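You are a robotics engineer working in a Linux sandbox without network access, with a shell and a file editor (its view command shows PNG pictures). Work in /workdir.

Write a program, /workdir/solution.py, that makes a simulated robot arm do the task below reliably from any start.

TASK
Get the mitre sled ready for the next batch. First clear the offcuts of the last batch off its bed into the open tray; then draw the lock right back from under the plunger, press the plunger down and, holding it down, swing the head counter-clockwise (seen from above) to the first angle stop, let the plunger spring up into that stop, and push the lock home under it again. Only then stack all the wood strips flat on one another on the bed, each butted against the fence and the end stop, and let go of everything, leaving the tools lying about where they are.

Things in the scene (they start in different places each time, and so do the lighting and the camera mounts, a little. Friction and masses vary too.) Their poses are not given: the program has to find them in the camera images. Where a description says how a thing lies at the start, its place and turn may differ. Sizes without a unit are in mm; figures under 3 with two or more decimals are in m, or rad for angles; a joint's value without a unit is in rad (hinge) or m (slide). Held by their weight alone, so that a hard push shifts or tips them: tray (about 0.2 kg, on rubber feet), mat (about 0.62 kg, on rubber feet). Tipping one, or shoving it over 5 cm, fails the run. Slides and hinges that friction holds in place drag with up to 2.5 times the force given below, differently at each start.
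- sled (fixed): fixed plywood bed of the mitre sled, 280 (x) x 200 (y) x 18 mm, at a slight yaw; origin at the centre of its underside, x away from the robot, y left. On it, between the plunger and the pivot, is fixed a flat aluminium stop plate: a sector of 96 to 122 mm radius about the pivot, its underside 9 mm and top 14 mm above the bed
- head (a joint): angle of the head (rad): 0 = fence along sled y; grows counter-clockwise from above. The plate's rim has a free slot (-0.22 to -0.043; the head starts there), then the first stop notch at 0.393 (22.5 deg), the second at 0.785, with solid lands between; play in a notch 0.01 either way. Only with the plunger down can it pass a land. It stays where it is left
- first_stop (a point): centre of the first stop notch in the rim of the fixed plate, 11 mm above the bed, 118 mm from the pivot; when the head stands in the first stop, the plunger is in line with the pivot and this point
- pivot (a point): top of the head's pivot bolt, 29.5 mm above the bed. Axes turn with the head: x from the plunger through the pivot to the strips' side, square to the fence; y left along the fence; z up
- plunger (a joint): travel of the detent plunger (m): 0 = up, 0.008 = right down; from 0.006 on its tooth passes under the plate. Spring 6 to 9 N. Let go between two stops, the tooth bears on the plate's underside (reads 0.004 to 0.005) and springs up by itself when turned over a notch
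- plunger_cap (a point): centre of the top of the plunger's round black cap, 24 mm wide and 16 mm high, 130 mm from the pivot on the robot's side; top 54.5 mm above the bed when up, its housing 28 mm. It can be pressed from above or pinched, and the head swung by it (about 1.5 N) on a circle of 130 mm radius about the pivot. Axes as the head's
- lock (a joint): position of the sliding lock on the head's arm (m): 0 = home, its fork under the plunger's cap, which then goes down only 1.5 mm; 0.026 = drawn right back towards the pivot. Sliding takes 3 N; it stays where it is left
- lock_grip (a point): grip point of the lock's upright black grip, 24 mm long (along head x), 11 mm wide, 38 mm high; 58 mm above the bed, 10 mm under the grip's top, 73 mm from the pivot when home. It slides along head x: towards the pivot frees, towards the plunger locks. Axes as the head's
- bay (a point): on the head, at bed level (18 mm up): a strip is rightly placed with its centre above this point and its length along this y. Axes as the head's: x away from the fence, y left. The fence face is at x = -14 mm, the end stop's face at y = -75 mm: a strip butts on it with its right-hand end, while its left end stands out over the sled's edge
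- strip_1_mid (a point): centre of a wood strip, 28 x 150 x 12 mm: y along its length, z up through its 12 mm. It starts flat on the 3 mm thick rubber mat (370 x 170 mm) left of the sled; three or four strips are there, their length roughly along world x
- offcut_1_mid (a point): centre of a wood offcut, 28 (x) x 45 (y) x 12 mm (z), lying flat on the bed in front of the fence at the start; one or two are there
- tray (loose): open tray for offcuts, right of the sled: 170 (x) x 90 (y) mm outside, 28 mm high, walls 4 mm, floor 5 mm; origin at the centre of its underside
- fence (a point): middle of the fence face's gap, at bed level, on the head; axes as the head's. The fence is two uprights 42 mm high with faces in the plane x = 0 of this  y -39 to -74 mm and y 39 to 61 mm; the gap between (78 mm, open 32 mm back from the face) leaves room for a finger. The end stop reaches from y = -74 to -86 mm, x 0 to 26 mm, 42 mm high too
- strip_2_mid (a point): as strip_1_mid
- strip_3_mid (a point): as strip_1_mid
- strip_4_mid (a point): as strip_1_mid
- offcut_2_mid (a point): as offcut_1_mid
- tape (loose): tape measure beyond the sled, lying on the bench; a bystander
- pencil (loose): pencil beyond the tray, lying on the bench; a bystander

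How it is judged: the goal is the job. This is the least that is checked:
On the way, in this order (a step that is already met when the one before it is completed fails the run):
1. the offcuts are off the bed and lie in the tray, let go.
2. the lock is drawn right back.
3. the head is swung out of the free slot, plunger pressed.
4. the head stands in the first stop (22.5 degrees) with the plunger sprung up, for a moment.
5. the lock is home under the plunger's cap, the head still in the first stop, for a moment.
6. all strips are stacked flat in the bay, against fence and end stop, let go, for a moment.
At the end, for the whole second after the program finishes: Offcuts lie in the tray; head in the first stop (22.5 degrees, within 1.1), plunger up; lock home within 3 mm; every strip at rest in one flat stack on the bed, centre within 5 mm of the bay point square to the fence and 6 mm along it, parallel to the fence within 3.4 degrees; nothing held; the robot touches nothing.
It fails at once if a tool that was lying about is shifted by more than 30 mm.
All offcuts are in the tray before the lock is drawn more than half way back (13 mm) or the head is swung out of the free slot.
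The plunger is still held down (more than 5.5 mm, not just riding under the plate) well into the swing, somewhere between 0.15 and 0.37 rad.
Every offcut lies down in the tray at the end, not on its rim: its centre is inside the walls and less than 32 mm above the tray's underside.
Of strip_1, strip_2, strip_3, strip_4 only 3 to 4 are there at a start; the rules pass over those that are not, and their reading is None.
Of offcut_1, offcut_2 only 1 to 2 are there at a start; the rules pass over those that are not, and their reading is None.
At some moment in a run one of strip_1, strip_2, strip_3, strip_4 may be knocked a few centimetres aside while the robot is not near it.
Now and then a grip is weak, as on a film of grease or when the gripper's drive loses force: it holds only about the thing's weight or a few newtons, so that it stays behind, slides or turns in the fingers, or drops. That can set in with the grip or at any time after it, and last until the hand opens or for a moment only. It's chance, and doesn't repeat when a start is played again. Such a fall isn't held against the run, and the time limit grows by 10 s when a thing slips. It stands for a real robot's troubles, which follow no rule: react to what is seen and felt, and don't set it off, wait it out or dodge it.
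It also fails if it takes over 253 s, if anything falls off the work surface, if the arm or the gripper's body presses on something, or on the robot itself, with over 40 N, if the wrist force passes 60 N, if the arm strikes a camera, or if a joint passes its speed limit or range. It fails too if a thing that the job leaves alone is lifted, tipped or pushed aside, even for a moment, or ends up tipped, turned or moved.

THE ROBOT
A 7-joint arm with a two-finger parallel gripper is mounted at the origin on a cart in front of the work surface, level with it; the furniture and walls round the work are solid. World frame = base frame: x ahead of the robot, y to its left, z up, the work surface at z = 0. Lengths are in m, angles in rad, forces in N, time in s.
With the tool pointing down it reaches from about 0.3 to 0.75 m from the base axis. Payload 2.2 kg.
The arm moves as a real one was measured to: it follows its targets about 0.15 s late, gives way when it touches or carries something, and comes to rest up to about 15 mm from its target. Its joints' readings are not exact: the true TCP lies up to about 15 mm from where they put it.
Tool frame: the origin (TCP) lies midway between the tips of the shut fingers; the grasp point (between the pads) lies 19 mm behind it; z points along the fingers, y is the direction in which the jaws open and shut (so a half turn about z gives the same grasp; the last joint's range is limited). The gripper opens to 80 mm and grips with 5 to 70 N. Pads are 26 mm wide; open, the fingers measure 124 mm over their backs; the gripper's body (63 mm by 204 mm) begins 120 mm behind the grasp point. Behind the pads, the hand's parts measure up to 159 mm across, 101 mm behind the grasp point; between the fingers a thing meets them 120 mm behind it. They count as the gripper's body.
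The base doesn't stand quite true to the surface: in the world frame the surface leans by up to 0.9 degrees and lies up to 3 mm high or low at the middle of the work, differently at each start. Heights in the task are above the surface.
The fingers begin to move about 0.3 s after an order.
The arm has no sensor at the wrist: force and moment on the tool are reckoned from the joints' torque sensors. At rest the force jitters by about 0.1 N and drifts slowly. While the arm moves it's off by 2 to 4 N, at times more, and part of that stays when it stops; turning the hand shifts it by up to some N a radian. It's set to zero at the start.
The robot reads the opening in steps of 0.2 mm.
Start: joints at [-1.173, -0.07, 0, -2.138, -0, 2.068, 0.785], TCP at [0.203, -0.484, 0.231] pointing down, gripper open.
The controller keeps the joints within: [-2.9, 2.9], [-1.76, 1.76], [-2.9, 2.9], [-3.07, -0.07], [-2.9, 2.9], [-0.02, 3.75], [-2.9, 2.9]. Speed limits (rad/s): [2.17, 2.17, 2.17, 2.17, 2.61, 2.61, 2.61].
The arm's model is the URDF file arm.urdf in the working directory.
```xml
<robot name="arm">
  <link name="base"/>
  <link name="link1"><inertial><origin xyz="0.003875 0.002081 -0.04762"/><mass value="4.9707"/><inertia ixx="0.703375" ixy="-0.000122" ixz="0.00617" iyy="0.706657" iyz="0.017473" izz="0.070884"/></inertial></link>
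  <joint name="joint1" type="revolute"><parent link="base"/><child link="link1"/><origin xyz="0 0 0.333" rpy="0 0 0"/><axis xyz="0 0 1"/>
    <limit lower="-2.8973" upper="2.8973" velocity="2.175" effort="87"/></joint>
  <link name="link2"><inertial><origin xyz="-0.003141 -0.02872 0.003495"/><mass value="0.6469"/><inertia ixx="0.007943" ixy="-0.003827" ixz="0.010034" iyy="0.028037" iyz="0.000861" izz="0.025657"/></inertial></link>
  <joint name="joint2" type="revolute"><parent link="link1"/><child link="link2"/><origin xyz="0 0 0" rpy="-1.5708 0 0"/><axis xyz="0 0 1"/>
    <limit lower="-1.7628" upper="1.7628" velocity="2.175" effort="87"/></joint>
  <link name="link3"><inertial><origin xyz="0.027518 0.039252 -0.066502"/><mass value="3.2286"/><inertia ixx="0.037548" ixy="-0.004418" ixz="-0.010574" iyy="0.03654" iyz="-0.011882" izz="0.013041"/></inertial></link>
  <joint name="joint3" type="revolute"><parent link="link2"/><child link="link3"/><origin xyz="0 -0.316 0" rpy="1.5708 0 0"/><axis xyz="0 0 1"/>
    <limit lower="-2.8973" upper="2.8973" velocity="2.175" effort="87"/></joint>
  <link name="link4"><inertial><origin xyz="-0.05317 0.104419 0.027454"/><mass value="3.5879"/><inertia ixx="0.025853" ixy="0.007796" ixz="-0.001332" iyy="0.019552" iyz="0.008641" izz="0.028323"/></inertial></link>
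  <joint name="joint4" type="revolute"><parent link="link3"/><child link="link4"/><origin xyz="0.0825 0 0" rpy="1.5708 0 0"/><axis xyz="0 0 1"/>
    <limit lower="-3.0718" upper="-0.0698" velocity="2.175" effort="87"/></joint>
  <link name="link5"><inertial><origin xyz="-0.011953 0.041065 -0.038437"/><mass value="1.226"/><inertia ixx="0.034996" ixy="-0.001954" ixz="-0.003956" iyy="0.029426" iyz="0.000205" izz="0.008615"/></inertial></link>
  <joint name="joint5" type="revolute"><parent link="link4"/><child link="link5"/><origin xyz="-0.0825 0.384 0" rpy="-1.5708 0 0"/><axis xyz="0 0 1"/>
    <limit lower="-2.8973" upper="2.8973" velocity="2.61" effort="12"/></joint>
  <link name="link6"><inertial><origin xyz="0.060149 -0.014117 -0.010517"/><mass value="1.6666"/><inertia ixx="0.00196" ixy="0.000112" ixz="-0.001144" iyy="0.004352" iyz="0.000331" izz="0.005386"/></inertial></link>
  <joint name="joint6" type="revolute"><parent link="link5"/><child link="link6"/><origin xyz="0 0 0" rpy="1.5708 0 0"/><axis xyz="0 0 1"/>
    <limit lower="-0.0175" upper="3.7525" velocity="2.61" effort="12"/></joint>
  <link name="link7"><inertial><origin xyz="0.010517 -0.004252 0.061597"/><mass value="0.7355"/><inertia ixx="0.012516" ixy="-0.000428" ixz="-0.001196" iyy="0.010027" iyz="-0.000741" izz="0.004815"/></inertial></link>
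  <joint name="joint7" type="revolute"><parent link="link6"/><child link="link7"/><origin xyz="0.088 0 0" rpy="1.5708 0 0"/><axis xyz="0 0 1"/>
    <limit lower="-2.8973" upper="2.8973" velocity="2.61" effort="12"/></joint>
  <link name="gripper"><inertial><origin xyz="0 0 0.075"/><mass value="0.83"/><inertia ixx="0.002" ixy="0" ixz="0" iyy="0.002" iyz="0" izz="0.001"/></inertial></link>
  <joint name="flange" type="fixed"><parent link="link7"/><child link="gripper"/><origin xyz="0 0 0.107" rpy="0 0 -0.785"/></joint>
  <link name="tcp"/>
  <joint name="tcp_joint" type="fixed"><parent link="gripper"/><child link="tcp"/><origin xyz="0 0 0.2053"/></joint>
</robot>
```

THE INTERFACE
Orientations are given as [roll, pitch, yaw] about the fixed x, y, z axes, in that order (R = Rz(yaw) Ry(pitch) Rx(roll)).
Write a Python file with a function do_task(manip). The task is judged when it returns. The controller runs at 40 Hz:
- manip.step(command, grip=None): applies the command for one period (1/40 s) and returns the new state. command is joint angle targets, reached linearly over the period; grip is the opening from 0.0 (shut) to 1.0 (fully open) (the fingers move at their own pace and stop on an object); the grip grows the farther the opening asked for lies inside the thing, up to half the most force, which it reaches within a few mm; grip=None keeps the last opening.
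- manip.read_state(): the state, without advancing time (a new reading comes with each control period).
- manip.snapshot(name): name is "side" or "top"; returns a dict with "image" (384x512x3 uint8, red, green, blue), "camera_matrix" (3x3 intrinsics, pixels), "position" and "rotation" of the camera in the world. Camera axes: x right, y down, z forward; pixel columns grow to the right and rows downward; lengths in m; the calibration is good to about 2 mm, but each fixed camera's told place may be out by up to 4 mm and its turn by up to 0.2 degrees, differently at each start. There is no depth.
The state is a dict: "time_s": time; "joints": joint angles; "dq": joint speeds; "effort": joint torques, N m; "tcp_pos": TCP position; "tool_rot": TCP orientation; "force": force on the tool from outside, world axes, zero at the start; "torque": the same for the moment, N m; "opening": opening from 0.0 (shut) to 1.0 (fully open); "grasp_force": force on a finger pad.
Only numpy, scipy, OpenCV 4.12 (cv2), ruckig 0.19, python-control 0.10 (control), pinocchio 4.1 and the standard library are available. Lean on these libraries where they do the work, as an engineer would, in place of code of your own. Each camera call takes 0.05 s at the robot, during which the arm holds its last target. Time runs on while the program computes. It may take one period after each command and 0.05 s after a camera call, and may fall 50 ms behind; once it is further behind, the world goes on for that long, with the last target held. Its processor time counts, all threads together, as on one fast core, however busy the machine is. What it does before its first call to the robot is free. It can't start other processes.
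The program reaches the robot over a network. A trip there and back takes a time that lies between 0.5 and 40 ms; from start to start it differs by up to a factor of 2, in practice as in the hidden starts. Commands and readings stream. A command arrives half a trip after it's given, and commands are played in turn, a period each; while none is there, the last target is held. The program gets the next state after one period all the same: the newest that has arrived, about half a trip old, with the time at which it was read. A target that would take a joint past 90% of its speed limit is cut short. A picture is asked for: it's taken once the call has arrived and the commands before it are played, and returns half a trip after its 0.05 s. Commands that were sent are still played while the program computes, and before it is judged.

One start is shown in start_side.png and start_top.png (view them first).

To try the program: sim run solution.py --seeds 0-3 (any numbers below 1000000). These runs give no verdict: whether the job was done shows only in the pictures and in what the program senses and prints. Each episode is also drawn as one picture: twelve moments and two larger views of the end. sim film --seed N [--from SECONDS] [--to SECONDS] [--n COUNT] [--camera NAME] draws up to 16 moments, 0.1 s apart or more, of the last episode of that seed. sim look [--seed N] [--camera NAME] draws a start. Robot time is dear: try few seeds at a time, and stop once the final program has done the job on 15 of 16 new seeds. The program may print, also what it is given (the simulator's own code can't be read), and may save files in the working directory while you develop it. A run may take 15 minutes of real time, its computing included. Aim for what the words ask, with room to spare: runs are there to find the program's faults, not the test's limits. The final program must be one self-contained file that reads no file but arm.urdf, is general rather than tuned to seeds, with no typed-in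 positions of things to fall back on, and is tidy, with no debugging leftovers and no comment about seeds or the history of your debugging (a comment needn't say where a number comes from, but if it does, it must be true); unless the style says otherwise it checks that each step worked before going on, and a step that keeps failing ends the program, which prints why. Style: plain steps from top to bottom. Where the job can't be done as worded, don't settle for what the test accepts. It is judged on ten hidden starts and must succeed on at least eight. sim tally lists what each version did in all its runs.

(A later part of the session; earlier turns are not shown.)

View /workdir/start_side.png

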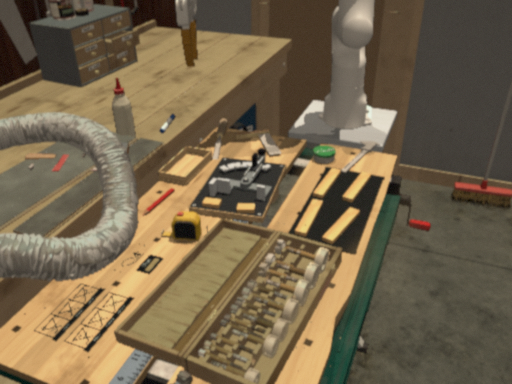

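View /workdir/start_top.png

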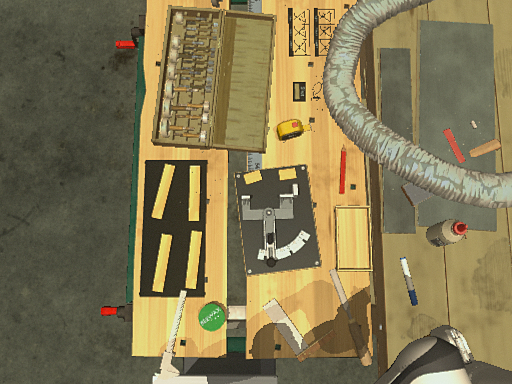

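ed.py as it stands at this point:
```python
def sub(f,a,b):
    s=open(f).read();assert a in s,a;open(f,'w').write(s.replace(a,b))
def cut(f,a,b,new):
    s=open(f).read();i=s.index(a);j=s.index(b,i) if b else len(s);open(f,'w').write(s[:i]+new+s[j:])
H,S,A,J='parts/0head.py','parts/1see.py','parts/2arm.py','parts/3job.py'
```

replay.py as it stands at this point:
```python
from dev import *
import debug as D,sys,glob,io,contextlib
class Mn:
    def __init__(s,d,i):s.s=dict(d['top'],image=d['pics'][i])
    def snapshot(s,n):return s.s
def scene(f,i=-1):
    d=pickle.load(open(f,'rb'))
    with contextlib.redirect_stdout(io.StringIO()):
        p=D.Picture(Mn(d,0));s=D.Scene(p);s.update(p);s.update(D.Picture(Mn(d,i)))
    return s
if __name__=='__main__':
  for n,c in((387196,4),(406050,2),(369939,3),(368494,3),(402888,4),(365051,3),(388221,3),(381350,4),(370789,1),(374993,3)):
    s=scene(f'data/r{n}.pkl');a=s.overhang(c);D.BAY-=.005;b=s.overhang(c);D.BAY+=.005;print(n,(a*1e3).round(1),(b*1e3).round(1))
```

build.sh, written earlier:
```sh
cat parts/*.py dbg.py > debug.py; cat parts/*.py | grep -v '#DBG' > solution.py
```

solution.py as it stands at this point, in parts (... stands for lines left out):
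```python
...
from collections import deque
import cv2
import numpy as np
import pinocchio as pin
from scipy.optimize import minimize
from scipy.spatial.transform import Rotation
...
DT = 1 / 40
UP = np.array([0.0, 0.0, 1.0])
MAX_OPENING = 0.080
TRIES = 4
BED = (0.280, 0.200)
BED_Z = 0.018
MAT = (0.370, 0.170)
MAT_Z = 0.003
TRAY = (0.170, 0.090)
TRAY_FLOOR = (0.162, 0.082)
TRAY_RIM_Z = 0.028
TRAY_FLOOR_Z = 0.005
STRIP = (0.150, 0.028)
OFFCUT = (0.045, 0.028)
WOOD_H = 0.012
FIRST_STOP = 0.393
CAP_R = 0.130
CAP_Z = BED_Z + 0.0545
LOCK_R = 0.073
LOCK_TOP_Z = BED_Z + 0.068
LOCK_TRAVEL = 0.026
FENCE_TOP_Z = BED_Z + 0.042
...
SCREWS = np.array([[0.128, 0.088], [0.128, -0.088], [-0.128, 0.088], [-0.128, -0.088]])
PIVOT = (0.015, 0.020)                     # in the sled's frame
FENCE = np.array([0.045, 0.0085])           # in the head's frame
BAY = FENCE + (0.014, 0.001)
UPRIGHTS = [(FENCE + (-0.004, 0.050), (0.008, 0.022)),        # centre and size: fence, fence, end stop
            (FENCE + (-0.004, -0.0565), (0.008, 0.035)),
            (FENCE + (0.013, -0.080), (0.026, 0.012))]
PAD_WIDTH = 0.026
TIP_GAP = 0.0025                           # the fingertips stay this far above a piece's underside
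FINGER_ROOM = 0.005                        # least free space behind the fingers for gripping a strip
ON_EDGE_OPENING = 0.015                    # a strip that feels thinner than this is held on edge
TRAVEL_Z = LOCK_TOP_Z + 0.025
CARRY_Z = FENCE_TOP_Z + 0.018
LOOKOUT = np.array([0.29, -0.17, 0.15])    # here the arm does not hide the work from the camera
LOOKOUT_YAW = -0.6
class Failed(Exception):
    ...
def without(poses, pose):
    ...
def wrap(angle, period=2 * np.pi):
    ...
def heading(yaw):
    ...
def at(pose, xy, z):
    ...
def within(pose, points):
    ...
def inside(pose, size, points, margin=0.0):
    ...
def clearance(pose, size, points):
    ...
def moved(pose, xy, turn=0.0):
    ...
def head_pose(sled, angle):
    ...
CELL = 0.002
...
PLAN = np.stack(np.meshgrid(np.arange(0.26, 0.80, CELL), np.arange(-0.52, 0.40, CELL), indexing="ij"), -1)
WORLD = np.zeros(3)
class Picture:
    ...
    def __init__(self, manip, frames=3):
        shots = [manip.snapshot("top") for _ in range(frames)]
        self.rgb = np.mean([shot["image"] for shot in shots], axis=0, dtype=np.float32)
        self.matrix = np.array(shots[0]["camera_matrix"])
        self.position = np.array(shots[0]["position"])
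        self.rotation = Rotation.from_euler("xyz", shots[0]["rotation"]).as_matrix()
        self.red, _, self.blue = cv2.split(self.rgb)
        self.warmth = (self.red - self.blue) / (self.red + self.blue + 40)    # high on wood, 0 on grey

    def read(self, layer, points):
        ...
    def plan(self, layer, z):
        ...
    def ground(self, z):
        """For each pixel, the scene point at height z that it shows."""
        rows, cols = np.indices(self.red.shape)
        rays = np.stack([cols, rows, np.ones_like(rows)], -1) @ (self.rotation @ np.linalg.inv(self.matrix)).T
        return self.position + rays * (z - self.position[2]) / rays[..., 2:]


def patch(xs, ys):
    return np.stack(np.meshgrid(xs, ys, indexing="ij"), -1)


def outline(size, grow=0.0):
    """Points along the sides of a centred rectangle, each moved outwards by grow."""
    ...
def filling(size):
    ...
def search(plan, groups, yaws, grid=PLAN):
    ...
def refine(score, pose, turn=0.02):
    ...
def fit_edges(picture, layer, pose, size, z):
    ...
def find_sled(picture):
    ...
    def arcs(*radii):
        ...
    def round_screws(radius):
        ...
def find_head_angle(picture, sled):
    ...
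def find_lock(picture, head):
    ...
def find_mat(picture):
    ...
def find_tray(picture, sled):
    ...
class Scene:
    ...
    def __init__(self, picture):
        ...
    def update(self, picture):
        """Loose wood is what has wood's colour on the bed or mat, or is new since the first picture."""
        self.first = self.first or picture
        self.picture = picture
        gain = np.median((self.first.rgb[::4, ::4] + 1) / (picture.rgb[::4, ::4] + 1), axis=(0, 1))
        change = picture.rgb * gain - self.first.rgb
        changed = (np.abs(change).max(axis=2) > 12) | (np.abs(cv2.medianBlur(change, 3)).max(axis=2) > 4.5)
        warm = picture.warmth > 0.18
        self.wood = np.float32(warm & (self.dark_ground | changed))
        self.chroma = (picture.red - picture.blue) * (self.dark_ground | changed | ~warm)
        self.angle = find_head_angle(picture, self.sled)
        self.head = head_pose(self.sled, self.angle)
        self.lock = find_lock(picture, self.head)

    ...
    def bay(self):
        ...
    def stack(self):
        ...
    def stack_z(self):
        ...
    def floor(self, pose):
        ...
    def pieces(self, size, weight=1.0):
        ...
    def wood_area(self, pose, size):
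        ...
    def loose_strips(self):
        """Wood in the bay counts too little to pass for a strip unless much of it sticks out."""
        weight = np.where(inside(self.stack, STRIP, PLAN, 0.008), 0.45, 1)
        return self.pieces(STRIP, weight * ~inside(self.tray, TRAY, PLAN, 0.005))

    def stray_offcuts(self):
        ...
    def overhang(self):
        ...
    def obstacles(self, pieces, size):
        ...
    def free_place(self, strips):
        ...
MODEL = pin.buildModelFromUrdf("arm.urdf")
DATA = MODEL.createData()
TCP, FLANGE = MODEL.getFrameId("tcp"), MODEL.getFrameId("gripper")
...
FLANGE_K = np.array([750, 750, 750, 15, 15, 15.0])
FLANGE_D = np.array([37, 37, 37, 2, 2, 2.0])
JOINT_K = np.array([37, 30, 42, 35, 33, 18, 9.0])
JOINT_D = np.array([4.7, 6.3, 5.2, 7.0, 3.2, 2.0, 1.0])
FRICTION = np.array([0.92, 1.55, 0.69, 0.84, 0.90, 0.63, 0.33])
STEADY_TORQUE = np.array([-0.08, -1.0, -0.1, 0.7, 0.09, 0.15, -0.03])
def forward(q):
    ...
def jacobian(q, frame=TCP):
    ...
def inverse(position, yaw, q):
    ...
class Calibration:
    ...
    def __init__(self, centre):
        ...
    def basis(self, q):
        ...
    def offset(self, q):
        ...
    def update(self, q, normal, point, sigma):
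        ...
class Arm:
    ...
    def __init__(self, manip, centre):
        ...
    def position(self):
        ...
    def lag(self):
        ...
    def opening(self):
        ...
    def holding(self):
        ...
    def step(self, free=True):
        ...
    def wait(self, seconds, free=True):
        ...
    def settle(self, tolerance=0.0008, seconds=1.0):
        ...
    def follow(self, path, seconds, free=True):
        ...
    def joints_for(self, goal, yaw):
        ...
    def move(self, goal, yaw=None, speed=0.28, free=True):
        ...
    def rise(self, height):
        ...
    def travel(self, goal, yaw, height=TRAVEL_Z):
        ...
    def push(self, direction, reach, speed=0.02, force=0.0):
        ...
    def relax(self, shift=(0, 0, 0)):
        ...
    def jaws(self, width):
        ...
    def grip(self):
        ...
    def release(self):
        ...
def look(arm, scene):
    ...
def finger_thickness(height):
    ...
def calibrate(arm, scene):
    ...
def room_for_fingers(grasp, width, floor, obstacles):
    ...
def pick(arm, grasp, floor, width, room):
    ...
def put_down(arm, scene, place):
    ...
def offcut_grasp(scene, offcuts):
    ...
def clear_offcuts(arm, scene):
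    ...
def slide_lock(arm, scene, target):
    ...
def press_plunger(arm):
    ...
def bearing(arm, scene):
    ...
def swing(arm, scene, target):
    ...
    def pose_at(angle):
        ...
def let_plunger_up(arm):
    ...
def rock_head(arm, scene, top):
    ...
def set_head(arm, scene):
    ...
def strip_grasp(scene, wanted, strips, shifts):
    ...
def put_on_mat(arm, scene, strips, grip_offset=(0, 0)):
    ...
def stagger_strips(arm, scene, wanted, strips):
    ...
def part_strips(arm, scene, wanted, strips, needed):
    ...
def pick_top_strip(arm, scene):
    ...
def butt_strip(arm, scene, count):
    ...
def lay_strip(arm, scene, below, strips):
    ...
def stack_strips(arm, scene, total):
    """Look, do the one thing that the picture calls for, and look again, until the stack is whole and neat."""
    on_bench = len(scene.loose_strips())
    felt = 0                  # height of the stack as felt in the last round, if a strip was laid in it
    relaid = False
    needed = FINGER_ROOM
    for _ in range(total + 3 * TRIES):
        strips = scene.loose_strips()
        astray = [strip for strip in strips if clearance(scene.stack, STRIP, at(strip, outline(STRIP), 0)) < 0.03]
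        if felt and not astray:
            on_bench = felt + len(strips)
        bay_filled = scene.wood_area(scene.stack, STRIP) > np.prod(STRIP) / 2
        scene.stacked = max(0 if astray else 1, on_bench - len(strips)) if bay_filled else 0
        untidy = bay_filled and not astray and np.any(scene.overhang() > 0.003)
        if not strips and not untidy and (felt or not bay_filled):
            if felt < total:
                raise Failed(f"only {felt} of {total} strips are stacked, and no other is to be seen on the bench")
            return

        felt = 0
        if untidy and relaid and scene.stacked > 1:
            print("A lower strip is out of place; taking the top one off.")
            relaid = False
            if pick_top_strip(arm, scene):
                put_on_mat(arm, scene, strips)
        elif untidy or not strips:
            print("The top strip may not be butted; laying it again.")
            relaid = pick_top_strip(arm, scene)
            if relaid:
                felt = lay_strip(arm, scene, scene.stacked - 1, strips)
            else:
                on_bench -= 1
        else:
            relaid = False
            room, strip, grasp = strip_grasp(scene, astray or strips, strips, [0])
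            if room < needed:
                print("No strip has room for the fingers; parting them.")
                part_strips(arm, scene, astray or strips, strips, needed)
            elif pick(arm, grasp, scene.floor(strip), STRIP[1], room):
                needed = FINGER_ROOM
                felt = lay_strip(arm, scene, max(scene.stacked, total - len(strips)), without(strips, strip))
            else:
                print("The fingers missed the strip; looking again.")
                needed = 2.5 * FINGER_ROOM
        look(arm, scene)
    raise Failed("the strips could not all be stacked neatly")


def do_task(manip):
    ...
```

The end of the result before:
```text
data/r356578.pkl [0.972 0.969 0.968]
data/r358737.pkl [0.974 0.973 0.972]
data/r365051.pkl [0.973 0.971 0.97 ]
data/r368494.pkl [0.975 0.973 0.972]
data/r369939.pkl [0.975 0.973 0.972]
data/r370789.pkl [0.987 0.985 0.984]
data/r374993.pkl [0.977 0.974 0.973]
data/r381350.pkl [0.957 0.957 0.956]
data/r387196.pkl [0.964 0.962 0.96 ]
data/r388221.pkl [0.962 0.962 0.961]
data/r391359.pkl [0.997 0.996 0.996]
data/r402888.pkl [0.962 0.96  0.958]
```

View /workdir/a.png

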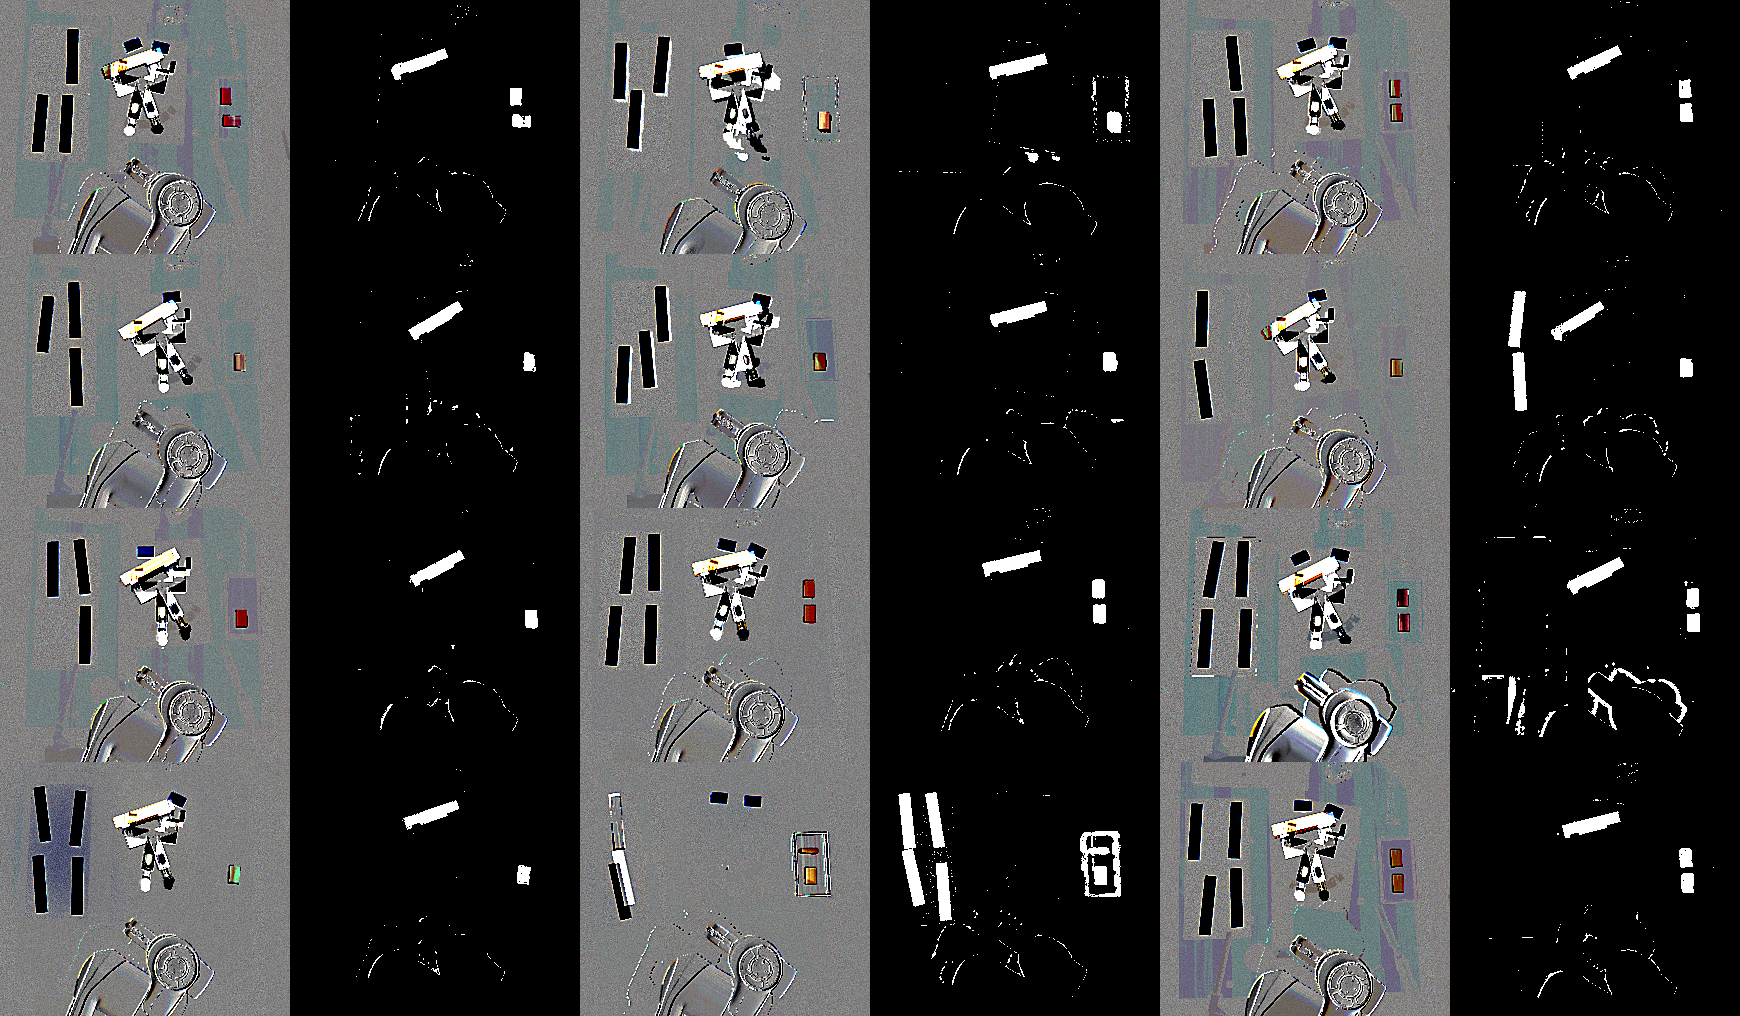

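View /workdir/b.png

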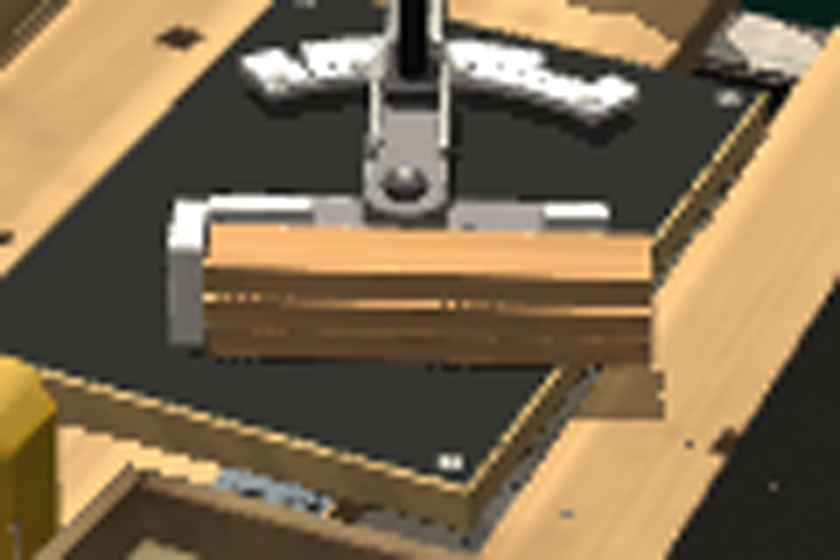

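```bash
cd /workdir; python3 - <<'E'
from ed import *
cut(S,'        gain = np.median','        changed = (','''        change = match_exposure(picture.rgb, self.first.rgb) - self.first.rgb
''')
sub(S,'def patch(','''def match_exposure(rgb, reference):
    """The picture, with each channel's tone curve bent to that of the reference."""
    channels = []
    for now, before in zip(cv2.split(rgb), cv2.split(reference)):
        bands = (now + before)[::2, ::2] // 24
        used = np.unique(bands)
        shifts = [np.median((before - now)[::2, ::2][bands == band]) for band in used]
        channels.append(now + np.float32(np.interp(now, (used + 0.5) * 12, shifts)))
    return cv2.merge(channels)


def patch(''')
sub(S,'''        return self.pieces(STRIP, weight * ~inside(self.tray, TRAY, PLAN, 0.005))''','''        plausible = inside(self.mat, MAT, PLAN, 0.11) | inside(self.stack, STRIP, PLAN, 0.11)
        return self.pieces(STRIP, weight * plausible)''')
sub(J,'''        strips = scene.loose_strips()
        astray''','''        strips = scene.loose_strips()[:total]
        astray''')
sub(S,'self.blue + 40)','self.blue + 80)')
sub(S,'warmth > 0.18','warmth > 0.155')
E
sh build.sh; python3 - <<'E'
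from replay import *
import time
for f in sorted(glob.glob('data/r*.pkl')):
    s=scene(f);p=s.first;t=time.time();c=D.match_exposure(s.picture.rgb,p.rgb)-p.rgb;t=time.time()-t
    r=np.abs(cv2.medianBlur(c,5)).max(2)[20:160,280:320]
    w=p.read(p.warmth,D.at(s.mat,D.filling((.36,.16)),.003));b=p.read(p.warmth,D.at(s.sled,D.filling((.1,.16)),.018))
    print(f,'resid %.1f t %.2f mat %.3f strip %.3f bed %.3f %.3f'%(np.percentile(r,90),t,*np.percentile(w,(40,90)),*np.percentile(b,(50,95))))
E
cat solution.py; awk 'length>120' solution.py; python3 -m pyflakes solution.py
```

```text
data/r356578.pkl resid 1.0 t 0.04 mat 0.024 strip 0.292 bed 0.025 0.034
data/r358737.pkl resid 0.9 t 0.04 mat 0.020 strip 0.324 bed 0.012 0.027
data/r365051.pkl resid 0.9 t 0.03 mat 0.049 strip 0.282 bed 0.057 0.068
data/r368494.pkl resid 0.8 t 0.03 mat 0.019 strip 0.295 bed 0.028 0.035
data/r369939.pkl resid 1.0 t 0.04 mat 0.033 strip 0.319 bed 0.027 0.040
data/r370789.pkl resid 0.7 t 0.04 mat 0.056 strip 0.289 bed 0.077 0.085
data/r374993.pkl resid 0.8 t 0.04 mat 0.044 strip 0.310 bed 0.039 0.049
data/r381350.pkl resid 0.8 t 0.04 mat 0.037 strip 0.314 bed 0.027 0.038
data/r387196.pkl resid 1.2 t 0.03 mat 0.031 strip 0.315 bed 0.025 0.037
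data/r388221.pkl resid 0.8 t 0.03 mat 0.065 strip 0.219 bed 0.029 0.041
data/r391359.pkl resid 0.7 t 0.04 mat 0.117 strip 0.348 bed 0.057 0.069
data/r402888.pkl resid 1.1 t 0.04 mat 0.031 strip 0.279 bed 0.032 0.042
data/r406050.pkl resid 0.9 t 0.04 mat 0.054 strip 0.367 bed 0.044 0.058
"""Get the mitre sled ready: clear the offcuts, set the head to the first stop, stack the strips.

Things are located in the top camera's picture ("scene" coordinates). Touches on the sled and the
mat tie those coordinates to the arm's own readings. Units are m, rad, N and s.
A pose in the plane is (x, y, yaw).
"""
from collections import deque

import cv2
import numpy as np
import pinocchio as pin
from scipy.optimize import minimize
from scipy.spatial.transform import Rotation

cv2.setNumThreads(1)

DT = 1 / 40
UP = np.array([0.0, 0.0, 1.0])
MAX_OPENING = 0.080
TRIES = 4

BED = (0.280, 0.200)
BED_Z = 0.018
MAT = (0.370, 0.170)
MAT_Z = 0.003
TRAY = (0.170, 0.090)
TRAY_FLOOR = (0.162, 0.082)
TRAY_RIM_Z = 0.028
TRAY_FLOOR_Z = 0.005
STRIP = (0.150, 0.028)
OFFCUT = (0.045, 0.028)
WOOD_H = 0.012
FIRST_STOP = 0.393
CAP_R = 0.130
CAP_Z = BED_Z + 0.0545
LOCK_R = 0.073
LOCK_TOP_Z = BED_Z + 0.068
LOCK_TRAVEL = 0.026
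FENCE_TOP_Z = BED_Z + 0.042

# Details of the sled's build, measured in its pictures.
SCREWS = np.array([[0.128, 0.088], [0.128, -0.088], [-0.128, 0.088], [-0.128, -0.088]])
PIVOT = (0.015, 0.020)                     # in the sled's frame
FENCE = np.array([0.045, 0.0085])           # in the head's frame
BAY = FENCE + (0.014, 0.001)
UPRIGHTS = [(FENCE + (-0.004, 0.050), (0.008, 0.022)),        # centre and size: fence, fence, end stop
            (FENCE + (-0.004, -0.0565), (0.008, 0.035)),
            (FENCE + (0.013, -0.080), (0.026, 0.012))]

PAD_WIDTH = 0.026
TIP_GAP = 0.0025                           # the fingertips stay this far above a piece's underside
FINGER_ROOM = 0.005                        # least free space behind the fingers for gripping a strip
ON_EDGE_OPENING = 0.015                    # a strip that feels thinner than this is held on edge
TRAVEL_Z = LOCK_TOP_Z + 0.025
CARRY_Z = FENCE_TOP_Z + 0.018
LOOKOUT = np.array([0.29, -0.17, 0.15])    # here the arm does not hide the work from the camera
LOOKOUT_YAW = -0.6


class Failed(Exception):
    """A step that could not be done."""


def without(poses, pose):
    return [other for other in poses if other is not pose]


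def wrap(angle, period=2 * np.pi):
    return (angle + period / 2) % period - period / 2


def heading(yaw):
    return np.array([np.cos(yaw), np.sin(yaw), 0.0])


def at(pose, xy, z):
    """Points xy in the frame of a pose, at height z, as scene points."""
    xy = np.asarray(xy, float)
    c, s = np.cos(pose[2]), np.sin(pose[2])
    x = pose[0] + c * xy[..., 0] - s * xy[..., 1]
    y = pose[1] + s * xy[..., 0] + c * xy[..., 1]
    return np.stack([x, y, np.zeros_like(x) + z], -1)


def within(pose, points):
    """Scene points as xy in the frame of a pose."""
    c, s = np.cos(pose[2]), np.sin(pose[2])
    return (np.asarray(points)[..., :2] - pose[:2]) @ np.array([[c, -s], [s, c]])


def inside(pose, size, points, margin=0.0):
    return np.all(np.abs(within(pose, points)) < np.array(size) / 2 + margin, axis=-1)


def clearance(pose, size, points):
    """By how much a rectangle could grow on all sides before it meets one of the points."""
    return (np.abs(within(pose, points)) - np.array(size) / 2).max(axis=-1).min()


def moved(pose, xy, turn=0.0):
    """A pose shifted in its own frame and turned."""
    return np.r_[at(pose, xy, 0)[:2], pose[2] + turn]


def head_pose(sled, angle):
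    return moved(sled, PIVOT, angle)


# ---------------------------------------------------------------- seeing

CELL = 0.002
# Plan view of the part of the bench that the arm can reach.
PLAN = np.stack(np.meshgrid(np.arange(0.26, 0.80, CELL), np.arange(-0.52, 0.40, CELL), indexing="ij"), -1)
WORLD = np.zeros(3)


class Picture:
    """A few averaged frames of the top camera, to be read at scene points."""

    def __init__(self, manip, frames=3):
        shots = [manip.snapshot("top") for _ in range(frames)]
        self.rgb = np.mean([shot["image"] for shot in shots], axis=0, dtype=np.float32)
        self.matrix = np.array(shots[0]["camera_matrix"])
        self.position = np.array(shots[0]["position"])
        self.rotation = Rotation.from_euler("xyz", shots[0]["rotation"]).as_matrix()
        self.red, _, self.blue = cv2.split(self.rgb)
        self.warmth = (self.red - self.blue) / (self.red + self.blue + 80)    # high on wood, 0 on grey

    def read(self, layer, points):
        pixels = (points - self.position) @ (self.rotation @ self.matrix.T)
        uv = (pixels[..., :2] / pixels[..., 2:]).astype(np.float32)
        values = cv2.remap(layer, uv.reshape(len(uv), -1, 2), None, cv2.INTER_LINEAR)
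        return values.reshape(uv.shape[:-1] + layer.shape[2:])

    def plan(self, layer, z):
        return self.read(layer, at(WORLD, PLAN, z))

    def ground(self, z):
        """For each pixel, the scene point at height z that it shows."""
        rows, cols = np.indices(self.red.shape)
        rays = np.stack([cols, rows, np.ones_like(rows)], -1) @ (self.rotation @ np.linalg.inv(self.matrix)).T
        return self.position + rays * (z - self.position[2]) / rays[..., 2:]


def match_exposure(rgb, reference):
    """The picture, with each channel's tone curve bent to that of the reference."""
    channels = []
    for now, before in zip(cv2.split(rgb), cv2.split(reference)):
        bands = (now + before)[::2, ::2] // 24
        used = np.unique(bands)
        shifts = [np.median((before - now)[::2, ::2][bands == band]) for band in used]
        channels.append(now + np.float32(np.interp(now, (used + 0.5) * 12, shifts)))
    return cv2.merge(channels)


def patch(xs, ys):
    return np.stack(np.meshgrid(xs, ys, indexing="ij"), -1)


def outline(size, grow=0.0):
    """Points along the sides of a centred rectangle, each moved outwards by grow."""
    a, b = np.array(size) / 2
    xs, ys = (np.linspace(0.002 - half, half - 0.002, max(3, round(half * 1000))) for half in (a, b))
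    return np.vstack([patch(xs, [-b - grow, b + grow]).reshape(-1, 2),
                      patch([-a - grow, a + grow], ys).reshape(-1, 2)])


def filling(size):
    return patch(*(np.arange(0.002 - side / 2, side / 2 - 0.001, CELL) for side in size)).reshape(-1, 2)


def search(plan, groups, yaws, grid=PLAN):
    """Best pose and its score: the sum of weight x the plan's mean over each (points, weight) group."""
    best = (None, -np.inf)
    for yaw in yaws:
        cells = [np.round(at((0, 0, yaw), points, 0)[:, :2] / CELL).astype(int) for points, _ in groups]
        half = np.abs(np.vstack(cells)).max(axis=0)
        kernel = np.zeros(2 * half + 1, np.float32)
        for cell, (_, weight) in zip(cells, groups):
            np.add.at(kernel, tuple((cell + half).T), weight / len(cell))
        _, score, _, (col, row) = cv2.minMaxLoc(cv2.filter2D(plan, -1, kernel, borderType=cv2.BORDER_CONSTANT))
        if score > best[1]:
            best = (np.r_[grid[row, col], yaw], score)
    return best


def refine(score, pose, turn=0.02):
    simplex = pose + np.vstack([np.zeros(3), np.diag([0.0015, 0.0015, turn])])
    options = {"initial_simplex": simplex, "xatol": 1e-4, "fatol": np.inf, "maxfev": 150}
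    return minimize(lambda p: -score(p), pose, method="Nelder-Mead", options=options).x


def fit_edges(picture, layer, pose, size, z):
    """Refine the pose of a rectangle on which the layer is higher than round it."""
    sides = np.stack([outline(size, -0.0018), outline(size, 0.0018)])
    return refine(lambda p: np.subtract(*picture.read(layer, at(p, sides, z))).mean(), pose)


def find_sled(picture):
    """The sled is known by its bright stop plate and four corner screws on the dark bed."""
    def arcs(*radii):
        angles = np.linspace(0.12, 0.92, 50)
        return np.vstack([PIVOT - r * np.c_[np.cos(angles), np.sin(angles)] for r in radii])

    def round_screws(radius):
        angles = np.arange(8) * np.pi / 4
        return (SCREWS[:, None] + radius * np.c_[np.cos(angles), np.sin(angles)]).reshape(-1, 2)

    screws = round_screws(0.002)
    groups = [(arcs(0.101, 0.109, 0.117), 1), (arcs(0.090, 0.128), -1), (screws, 1), (round_screws(0.008), -1)]
    pose, score = search(picture.plan(picture.blue, BED_Z), groups, np.arange(-0.4, 0.41, 0.02))
    if score < 50:
        raise Failed("the sled is not to be seen")
    soft = cv2.GaussianBlur(picture.blue, (0, 0), 0.8)
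    rim = np.stack([arcs(0.098, 0.120), arcs(0.094, 0.124)])
    return refine(lambda p: 2 * picture.read(soft, at(p, screws, BED_Z)).mean()
                  + np.subtract(*picture.read(soft, at(p, rim, BED_Z + 0.014))).mean(), pose, 0.01)


def find_head_angle(picture, sled):
    """The angle at which the bright tops of the fence and the end stop fit the picture."""
    sides = np.stack([np.vstack([centre + outline(size, grow) for centre, size in UPRIGHTS])
                      for grow in (-0.002, 0.002)])
    angles = np.arange(-0.3, 0.9, 0.002)
    points = np.array([at(head_pose(sled, angle), sides, FENCE_TOP_Z) for angle in angles])
    return angles[np.argmax(picture.read(picture.blue, points).mean(axis=2) @ (1, -1))]


def find_lock(picture, head):
    """How far the lock is drawn back, from where its black grip ends on the head's grey arm."""
    travels = np.arange(-0.006, 0.033, 0.0005)
    ends = patch([-0.0155, -0.0095, 0.010, 0.016], [-0.003, 0, 0.003])
    points = np.array([at(head, ends + (travel - LOCK_R, 0), LOCK_TOP_Z) for travel in travels])
    return travels[np.argmax(picture.read(picture.blue, points).mean(axis=2) @ (1, -2, -2, 1))]


def find_mat(picture):
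    dark = np.log(275 / (picture.red + 20))
    groups = [(outline(MAT, -0.004), 1), (outline(MAT, 0.004), -1)]
    pose, score = search(picture.plan(dark, MAT_Z), groups, np.arange(-0.2, 0.21, 0.025))
    if score < 0.4:
        raise Failed("the mat is not to be seen")
    return fit_edges(picture, dark, pose, MAT, MAT_Z)


def find_tray(picture, sled):
    """The tray has the bench's colour, so it is known by the lines of its rim, right of the sled."""
    shade = np.log(picture.rgb.sum(axis=2) + 30)
    lines = np.minimum(cv2.morphologyEx(shade, cv2.MORPH_GRADIENT, np.ones((3, 3), np.uint8)), 0.25)
    plan = picture.plan(lines, TRAY_RIM_Z) * (within(sled, PLAN)[..., 1] < -BED[1] / 2 - 0.008)
    groups = [(outline(TRAY, 0.0), 0.5), (outline(TRAY, -0.004), 0.5),
              (outline(np.array(TRAY) - 0.032), -0.7)]
    pose, score = search(plan, groups, np.arange(-0.4, 0.41, 0.025))
    if score < 0.06:
        raise Failed("the tray is not to be seen")
    return pose


class Scene:
    """Where the sled, mat and tray are, and what the latest picture shows of the loose wood."""

    def __init__(self, picture):
        self.sled = find_sled(picture)
        self.mat = find_mat(picture)
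        self.tray = find_tray(picture, self.sled)
        self.dark_ground = (inside(self.sled, BED, picture.ground(BED_Z), -0.003)
                            | inside(self.mat, MAT, picture.ground(MAT_Z), -0.002))
        self.first = self.picture = self.wood = self.chroma = self.angle = self.head = self.lock = None
        self.stacked = 0

    def update(self, picture):
        """Loose wood is what has wood's colour on the bed or mat, or is new since the first picture."""
        self.first = self.first or picture
        self.picture = picture
        change = match_exposure(picture.rgb, self.first.rgb) - self.first.rgb
        changed = (np.abs(change).max(axis=2) > 12) | (np.abs(cv2.medianBlur(change, 3)).max(axis=2) > 4.5)
        warm = picture.warmth > 0.155
        self.wood = np.float32(warm & (self.dark_ground | changed))
        self.chroma = (picture.red - picture.blue) * (self.dark_ground | changed | ~warm)
        self.angle = find_head_angle(picture, self.sled)
        self.head = head_pose(self.sled, self.angle)
        self.lock = find_lock(picture, self.head)

    @property
    def bay(self):
        """Centre of a rightly placed strip, with the head's axes."""
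        return moved(self.head, BAY)

    @property
    def stack(self):
        """The pose of a rightly placed strip."""
        return moved(self.bay, (0, 0), -np.pi / 2)

    @property
    def stack_z(self):
        return BED_Z + self.stacked * WOOD_H

    def floor(self, pose):
        """Height of what a piece at this pose lies on."""
        for base, size, z in ((self.stack, STRIP, self.stack_z), (self.sled, BED, BED_Z),
                              (self.mat, MAT, MAT_Z), (self.tray, TRAY, TRAY_FLOOR_Z)):
            if inside(base, size, pose):
                return z
        return 0.0

    def pieces(self, size, weight=1.0):
        """Poses of the wooden rectangles of a size, the best matches first."""
        plan_z = BED_Z + 0.004
        plan = np.float32(self.picture.plan(self.wood, plan_z) * weight)
        solid = cv2.morphologyEx(np.uint8(plan > 0.3), cv2.MORPH_OPEN, np.ones((3, 3), np.uint8))
        _, labels, boxes, _ = cv2.connectedComponentsWithStats(cv2.dilate(solid, np.ones((7, 7), np.uint8)))
        groups = [(filling(size), 1), (outline(size, 0.004), -0.2)]
        found = []
        for label, (col, row, cols, rows, _) in enumerate(boxes[1:], 1):
            box = np.s_[row:row + rows, col:col + cols]
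            blob = plan[box] * (labels[box] == label)
            while blob.sum() * CELL ** 2 > 0.5 * size[0] * size[1]:
                pose, score = search(blob, groups, np.arange(-np.pi / 2, np.pi / 2, 0.05), PLAN[box])
                if score < 0.58:
                    break
                blob[inside(pose, size, PLAN[box], 0.001)] = 0
                z, eye = self.floor(pose) + WOOD_H - 0.002, self.picture.position
                pose[:2] += (eye[:2] - pose[:2]) * (z - plan_z) / (eye[2] - plan_z)
                found.append((score, fit_edges(self.picture, self.chroma, pose, size, z)))
        return [pose for _, pose in sorted(found, key=lambda item: -item[0])]

    def wood_area(self, pose, size):
        """Area of loose wood within a rectangle."""
        return self.picture.read(self.wood, at(pose, filling(size), self.floor(pose) + WOOD_H)).sum() * CELL ** 2

    def loose_strips(self):
< truncated lines 345-643 >
...fingers."""
    arm.width = width + np.clip(room + 0.005, 0.009, 0.022)
    arm.travel(at(grasp, (0, 0), floor + WOOD_H + 0.008), grasp[2])
    arm.settle()
    if arm.push(-UP, 0.032):
        floor = arm.position[2]
    arm.relax(UP * (floor + TIP_GAP - arm.position[2]))
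    arm.settle(seconds=0.5)
    return arm.grip()


def put_down(arm, scene, place):
    """Carry the held piece to a place and set it down; False if it was lost on the way."""
    arm.travel(at(place, (0, 0), CARRY_Z), place[2], CARRY_Z)
    if not arm.holding:
        return False
    arm.settle(0.002)
    arm.move(at(place, (0, 0), scene.floor(place) + 0.025), speed=0.1)
    arm.push(-UP, 0.035, speed=0.025)
    arm.relax()
    held = arm.holding
    arm.release()
    return held


def offcut_grasp(scene, offcuts):
    """The roomiest way to grip one of the offcuts, as arguments for pick; centred grasps are preferred."""
    options = []
    for offcut in offcuts:
        floor = scene.floor(offcut)
        obstacles = scene.obstacles(without(offcuts, offcut), OFFCUT)
        for turn, width in ((np.pi / 2, OFFCUT[0]), (0, OFFCUT[1])):
            for shift in (0, 0.006, -0.006, 0.012, -0.012):
                grasp = moved(moved(offcut, (0, 0), turn), (shift, 0))
                room = room_for_fingers(grasp, width, floor, obstacles)
                options.append((room - abs(shift) / 2, (grasp, floor, width, room)))
    merit, best = max(options, key=lambda option: option[0])
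    if merit < -0.008:
        raise Failed("an offcut lies where the fingers cannot get at it")
    return best


def clear_offcuts(arm, scene):
    halves = [moved(scene.tray, (x, 0), np.pi / 2) for x in (-0.033, 0.033)]
    offcuts = scene.stray_offcuts()
    missing = len(offcuts)
    for _ in range(len(offcuts) + TRIES):
        if not offcuts:
            raise Failed("an offcut is nowhere to be seen")
        place = min(halves, key=lambda half: scene.wood_area(half, (0.06, 0.06)))
        area = scene.wood_area(scene.tray, TRAY_FLOOR)
        delivered = pick(arm, *offcut_grasp(scene, offcuts)) and put_down(arm, scene, place)
        look(arm, scene)
        offcuts = scene.stray_offcuts()
        if not delivered:
            print("An offcut got away; looking for it.")
            delivered = len(offcuts) < missing and scene.wood_area(scene.tray, TRAY_FLOOR) > area + np.prod(OFFCUT) / 5
        missing = max(missing - delivered, sum(inside(scene.sled, BED, offcut) for offcut in offcuts))
        if not missing:
            return
        offcuts = offcuts[:missing]
    raise Failed("an offcut could not be put into the tray")


def slide_lock(arm, scene, target):
    """Pinch the lock's grip and slide it until it is felt and seen to be at that end of its travel."""
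    for _ in range(TRIES):
        direction = heading(scene.head[2]) * (1 if target else -1)
        arm.width = 0.035
        arm.travel(at(scene.head, (scene.lock - LOCK_R, 0), LOCK_TOP_Z - 0.020), scene.head[2])
        arm.settle()
        stopped = False
        if arm.grip():
            arm.relax()
            stopped = arm.push(direction, abs(target - scene.lock) + 0.008, speed=0.025, force=11)
            arm.relax()
            arm.release()
        look(arm, scene)
        if stopped and abs(scene.lock - target) < 0.004:
            return
        print("The lock is not at the end of its travel; trying again.")
    raise Failed("the lock could not be " + ("drawn back" if target else "pushed home"))


def press_plunger(arm):
    """Press the cap with the fingertips and go on pressing; False if it does not go right down."""
    stopped = arm.push(-UP, 0.022, force=10)
    if not stopped or CAP_Z - arm.position[2] < 0.0045:
        arm.relax()
        return False
    arm.thrust = -16 * UP
    arm.move(arm.position, free=False)
    return True


def bearing(arm, scene):
    """The head angle that would put the plunger right under the tool."""
    x, y = within(head_pose(scene.sled, 0), arm.position)
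    return np.arctan2(-y, -x)


def swing(arm, scene, target):
    """Take the tool round the pivot, the last bit slowly, until it has truly reached a bearing."""
    first = bearing(arm, scene)
    spot = within(head_pose(scene.sled, first), arm.position)
    z, yaw, sense = arm.goal[2], arm.yaw, np.sign(target - first)

    def pose_at(angle):
        return at(head_pose(scene.sled, angle), spot, z), yaw + angle - first

    angle = first
    if abs(target - first) > 0.06:
        angle = target - 0.02 * sense
        arm.follow(lambda u: pose_at(first + u * (angle - first)), 0.4 + 4 * abs(angle - first), free=False)
    while sense * (target - bearing(arm, scene)) > 0.002 and sense * (angle - target) < 0.12:
        angle += sense * 0.04 * DT
        arm.goal, arm.yaw = pose_at(angle)
        arm.step(free=False)
    arm.move(arm.position, free=False)


def let_plunger_up(arm):
    """Lift slowly off the cap; returns the height up to which it bore on the fingers."""
    bottom = top = arm.position[2]
    arm.thrust = -6 * UP
    while arm.state["grasp_force"] > 0.4 and arm.goal[2] < bottom + 0.025:
        top = arm.position[2]
        arm.goal = arm.goal + UP * 0.012 * DT
        arm.step(free=False)
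    arm.relax(0.005 * UP)
    return top


def rock_head(arm, scene, top):
    """Nudge the cap from the side, across the notch and back, until its tooth catches; returns its new height."""
    angle = find_head_angle(Picture(arm.manip), scene.sled)
    head = head_pose(scene.sled, angle)
    across = heading(head[2] - np.pi / 2) * (1 if angle < FIRST_STOP else -1)
    arm.jaws(0.036)
    arm.move(at(head, (-CAP_R, 0), top - 0.009))
    for direction, reach in ((across, 0.012), (-across, 0.024)):
        caught = arm.push(direction, reach, speed=0.008, force=10)
        arm.relax()
        if caught:
            break
    stop = head_pose(scene.sled, FIRST_STOP)
    arm.move(at(stop, (-CAP_R, 0), top - 0.009))
    arm.rise(top + 0.010)
    arm.jaws(0.004)
    while arm.state["grasp_force"] < 0.4 and arm.goal[2] > top - 0.005:
        arm.goal = arm.goal - UP * 0.008 * DT
        arm.step()
    return arm.position[2]


def set_head(arm, scene):
    """Swing the head to the first stop by its pressed plunger, and feel that the plunger springs up."""
    for _ in range(TRIES):
        arm.width = 0.004
        arm.travel(at(scene.head, (-CAP_R, 0), CAP_Z + 0.008), scene.head[2])
        arm.settle()
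        sprung = False
        if press_plunger(arm):
            angle = scene.angle
            for aim in (FIRST_STOP - 0.03, FIRST_STOP):
                swing(arm, scene, bearing(arm, scene) + aim - angle)
                angle = find_head_angle(Picture(arm.manip), scene.sled)
            sprung_z = arm.position[2] + 0.0065          # under a land the cap rises only about 4 mm
            top = let_plunger_up(arm)
            if top < sprung_z and abs(angle - FIRST_STOP) < 0.04:
                top = rock_head(arm, scene, top)
            sprung = top > sprung_z
        look(arm, scene)
        if sprung and abs(scene.angle - FIRST_STOP) < 0.04:
            return
        print("The plunger is not in the first stop; trying again.")
    raise Failed("the head could not be set to the first stop")


def strip_grasp(scene, wanted, strips, shifts):
    """The roomiest (room, strip, grasp) on the wanted strips, gripped at one of some distances from the middle."""
    options = []
    for strip in wanted:
        obstacles = scene.obstacles(without(strips, strip), STRIP)
        for shift in shifts:
            grasp = moved(strip, (shift, 0))
            room = room_for_fingers(grasp, STRIP[1], scene.floor(strip), obstacles)
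            options.append((room - abs(shift) / 10, (room, strip, grasp)))
    return max(options, key=lambda option: option[0])[1]


def put_on_mat(arm, scene, strips, grip_offset=(0, 0)):
    """Lay the held strip on the mat, clear of some others; if it stands on edge, tip it over."""
    place = scene.free_place(strips)
    on_edge = arm.opening < ON_EDGE_OPENING
    if put_down(arm, scene, moved(place, grip_offset)) and on_edge:
        inwards = -1 if within(scene.mat, place)[1] > 0 else 1
        arm.move(at(place, grip_offset, MAT_Z + 0.020))
        arm.jaws(MAX_OPENING)
        arm.move(arm.goal + 0.055 * inwards * heading(place[2] + np.pi / 2), speed=0.04)


def stagger_strips(arm, scene, wanted, strips):
    """Push a strip that lies alongside another lengthwise, so that its end stands out."""
    options = []
    for strip in wanted:
        others = without(strips, strip)
        neighbour = min(others + [scene.stack], key=lambda other: np.linalg.norm(other[:2] - strip[:2]))
        for pose in (strip, moved(strip, (0, 0), np.pi)):
            ahead, aside = within(pose, neighbour)
            stroke = np.clip(0.040 + ahead, 0.02, 0.07)
            start = moved(pose, (-STRIP[0] / 2 - 0.015, -0.003 * np.sign(aside)))
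            free = clearance(start, (0.016, PAD_WIDTH), scene.obstacles(others, STRIP)) > 0
            off_centre = np.linalg.norm(within(scene.mat, moved(pose, (stroke, 0))))
            options.append(((free, -off_centre), (start, scene.floor(strip), stroke)))
    start, floor, stroke = max(options, key=lambda option: option[0])[1]
    arm.width = 0.0
    arm.travel(at(start, (0, 0), floor + 0.020), start[2] + np.pi / 2)
    if arm.push(-UP, 0.032):
        floor = arm.position[2]
    arm.relax(UP * (floor + 0.005 - arm.position[2]))
    arm.push(heading(start[2]), stroke + 0.009, speed=0.035, force=2)
    arm.relax(-0.004 * heading(start[2]))


def part_strips(arm, scene, wanted, strips, needed):
    """Make room round a hemmed-in strip: move it by a free end, or else first push an end free."""
    shifts = [side * shift for shift in (0.03, 0.045, 0.06, 0.07) for side in (1, -1)]
    room, strip, grasp = strip_grasp(scene, wanted, strips, shifts)
    if room < needed:
        stagger_strips(arm, scene, wanted, strips)
    elif pick(arm, grasp, scene.floor(strip), STRIP[1], room):
        put_on_mat(arm, scene, without(strips, strip), -within(np.r_[grasp[:2], arm.yaw], strip))


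def pick_top_strip(arm, scene):
    right, left, end = scene.overhang()
    middle = ((right + left) / 2, np.clip(end, 0, 0.02))
    arm.width = STRIP[1] + 0.022
    arm.travel(at(scene.bay, middle, scene.stack_z - WOOD_H + TIP_GAP), scene.stack[2] + (right - left) / 0.080)
    arm.settle()
    return arm.grip()


def butt_strip(arm, scene, count):
    """Lay the held strip on at most count others, against the end stop and the fence.

    Returns how many strips high the stack now is by feel, or 0 if the strip was not laid.
    """
    bay = scene.bay
    out, left = heading(bay[2]), heading(bay[2] + np.pi / 2)
    arm.rise(CARRY_Z)
    if not arm.holding:
        return 0
    arm.travel(at(bay, (0.008, 0.010), CARRY_Z), bay[2] - np.pi / 2, CARRY_Z)
    arm.settle(0.0015)
    if not arm.holding:
        return 0
    arm.push(-UP, CARRY_Z - BED_Z + 0.004, speed=0.03)
    level = (arm.position[2] - BED_Z - TIP_GAP) / WOOD_H
    arm.relax(0.002 * UP)
    if level > count + 0.42 or not arm.holding:
        return 0
    arm.push(-left, 0.028)
    arm.move(arm.goal + 0.004 * left, free=False)
    arm.push(-out, 0.015)
    # The arm keeps leaning towards the fence, so that the outer finger squares the strip as the hand opens.
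    arm.move(arm.goal - 0.003 * UP + 0.001 * out, free=False)
    arm.release()
    arm.move(arm.goal - out * within(bay, arm.goal)[0], free=False)
    return round(level) + 1


def lay_strip(arm, scene, below, strips):
    """Butt the held strip in the bay, or else put it back on the mat. Returns what butt_strip does."""
    height = butt_strip(arm, scene, below) if arm.opening > ON_EDGE_OPENING else 0
    if not height and arm.holding:
        print("The strip does not lie down flat; putting it back on the mat.")
        put_on_mat(arm, scene, strips)
    elif not height:
        print("A strip got away; looking for it.")
    return height


def stack_strips(arm, scene, total):
    """Look, do the one thing that the picture calls for, and look again, until the stack is whole and neat."""
    on_bench = len(scene.loose_strips())
    felt = 0                  # height of the stack as felt in the last round, if a strip was laid in it
    relaid = False
    needed = FINGER_ROOM
    for _ in range(total + 3 * TRIES):
        strips = scene.loose_strips()[:total]
        astray = [strip for strip in strips if clearance(scene.stack, STRIP, at(strip, outline(STRIP), 0)) < 0.03]
        if felt and not astray:
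            on_bench = felt + len(strips)
        bay_filled = scene.wood_area(scene.stack, STRIP) > np.prod(STRIP) / 2
        scene.stacked = max(0 if astray else 1, on_bench - len(strips)) if bay_filled else 0
        untidy = bay_filled and not astray and np.any(scene.overhang() > 0.003)
        if not strips and not untidy and (felt or not bay_filled):
            if felt < total:
                raise Failed(f"only {felt} of {total} strips are stacked, and no other is to be seen on the bench")
            return

        felt = 0
        if untidy and relaid and scene.stacked > 1:
            print("A lower strip is out of place; taking the top one off.")
            relaid = False
            if pick_top_strip(arm, scene):
                put_on_mat(arm, scene, strips)
        elif untidy or not strips:
            print("The top strip may not be butted; laying it again.")
            relaid = pick_top_strip(arm, scene)
            if relaid:
                felt = lay_strip(arm, scene, scene.stacked - 1, strips)
            else:
                on_bench -= 1
        else:
            relaid = False
            room, strip, grasp = strip_grasp(scene, astray or strips, strips, [0])
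            if room < needed:
                print("No strip has room for the fingers; parting them.")
                part_strips(arm, scene, astray or strips, strips, needed)
            elif pick(arm, grasp, scene.floor(strip), STRIP[1], room):
                needed = FINGER_ROOM
                felt = lay_strip(arm, scene, max(scene.stacked, total - len(strips)), without(strips, strip))
            else:
                print("The fingers missed the strip; looking again.")
                needed = 2.5 * FINGER_ROOM
        look(arm, scene)
    raise Failed("the strips could not all be stacked neatly")


def do_task(manip):
    try:
        scene = Scene(Picture(manip))
        arm = Arm(manip, scene.sled[:2])
        look(arm, scene)
        total = len(scene.loose_strips())
        if total < 3:
            raise Failed("fewer than three strips are to be seen")
        calibrate(arm, scene)
        clear_offcuts(arm, scene)
        slide_lock(arm, scene, LOCK_TRAVEL)
        set_head(arm, scene)
        slide_lock(arm, scene, 0.0)
        stack_strips(arm, scene, total)
        print("The sled is ready.")
    except Failed as failure:
        print(f"Stopped: {failure}.")
```

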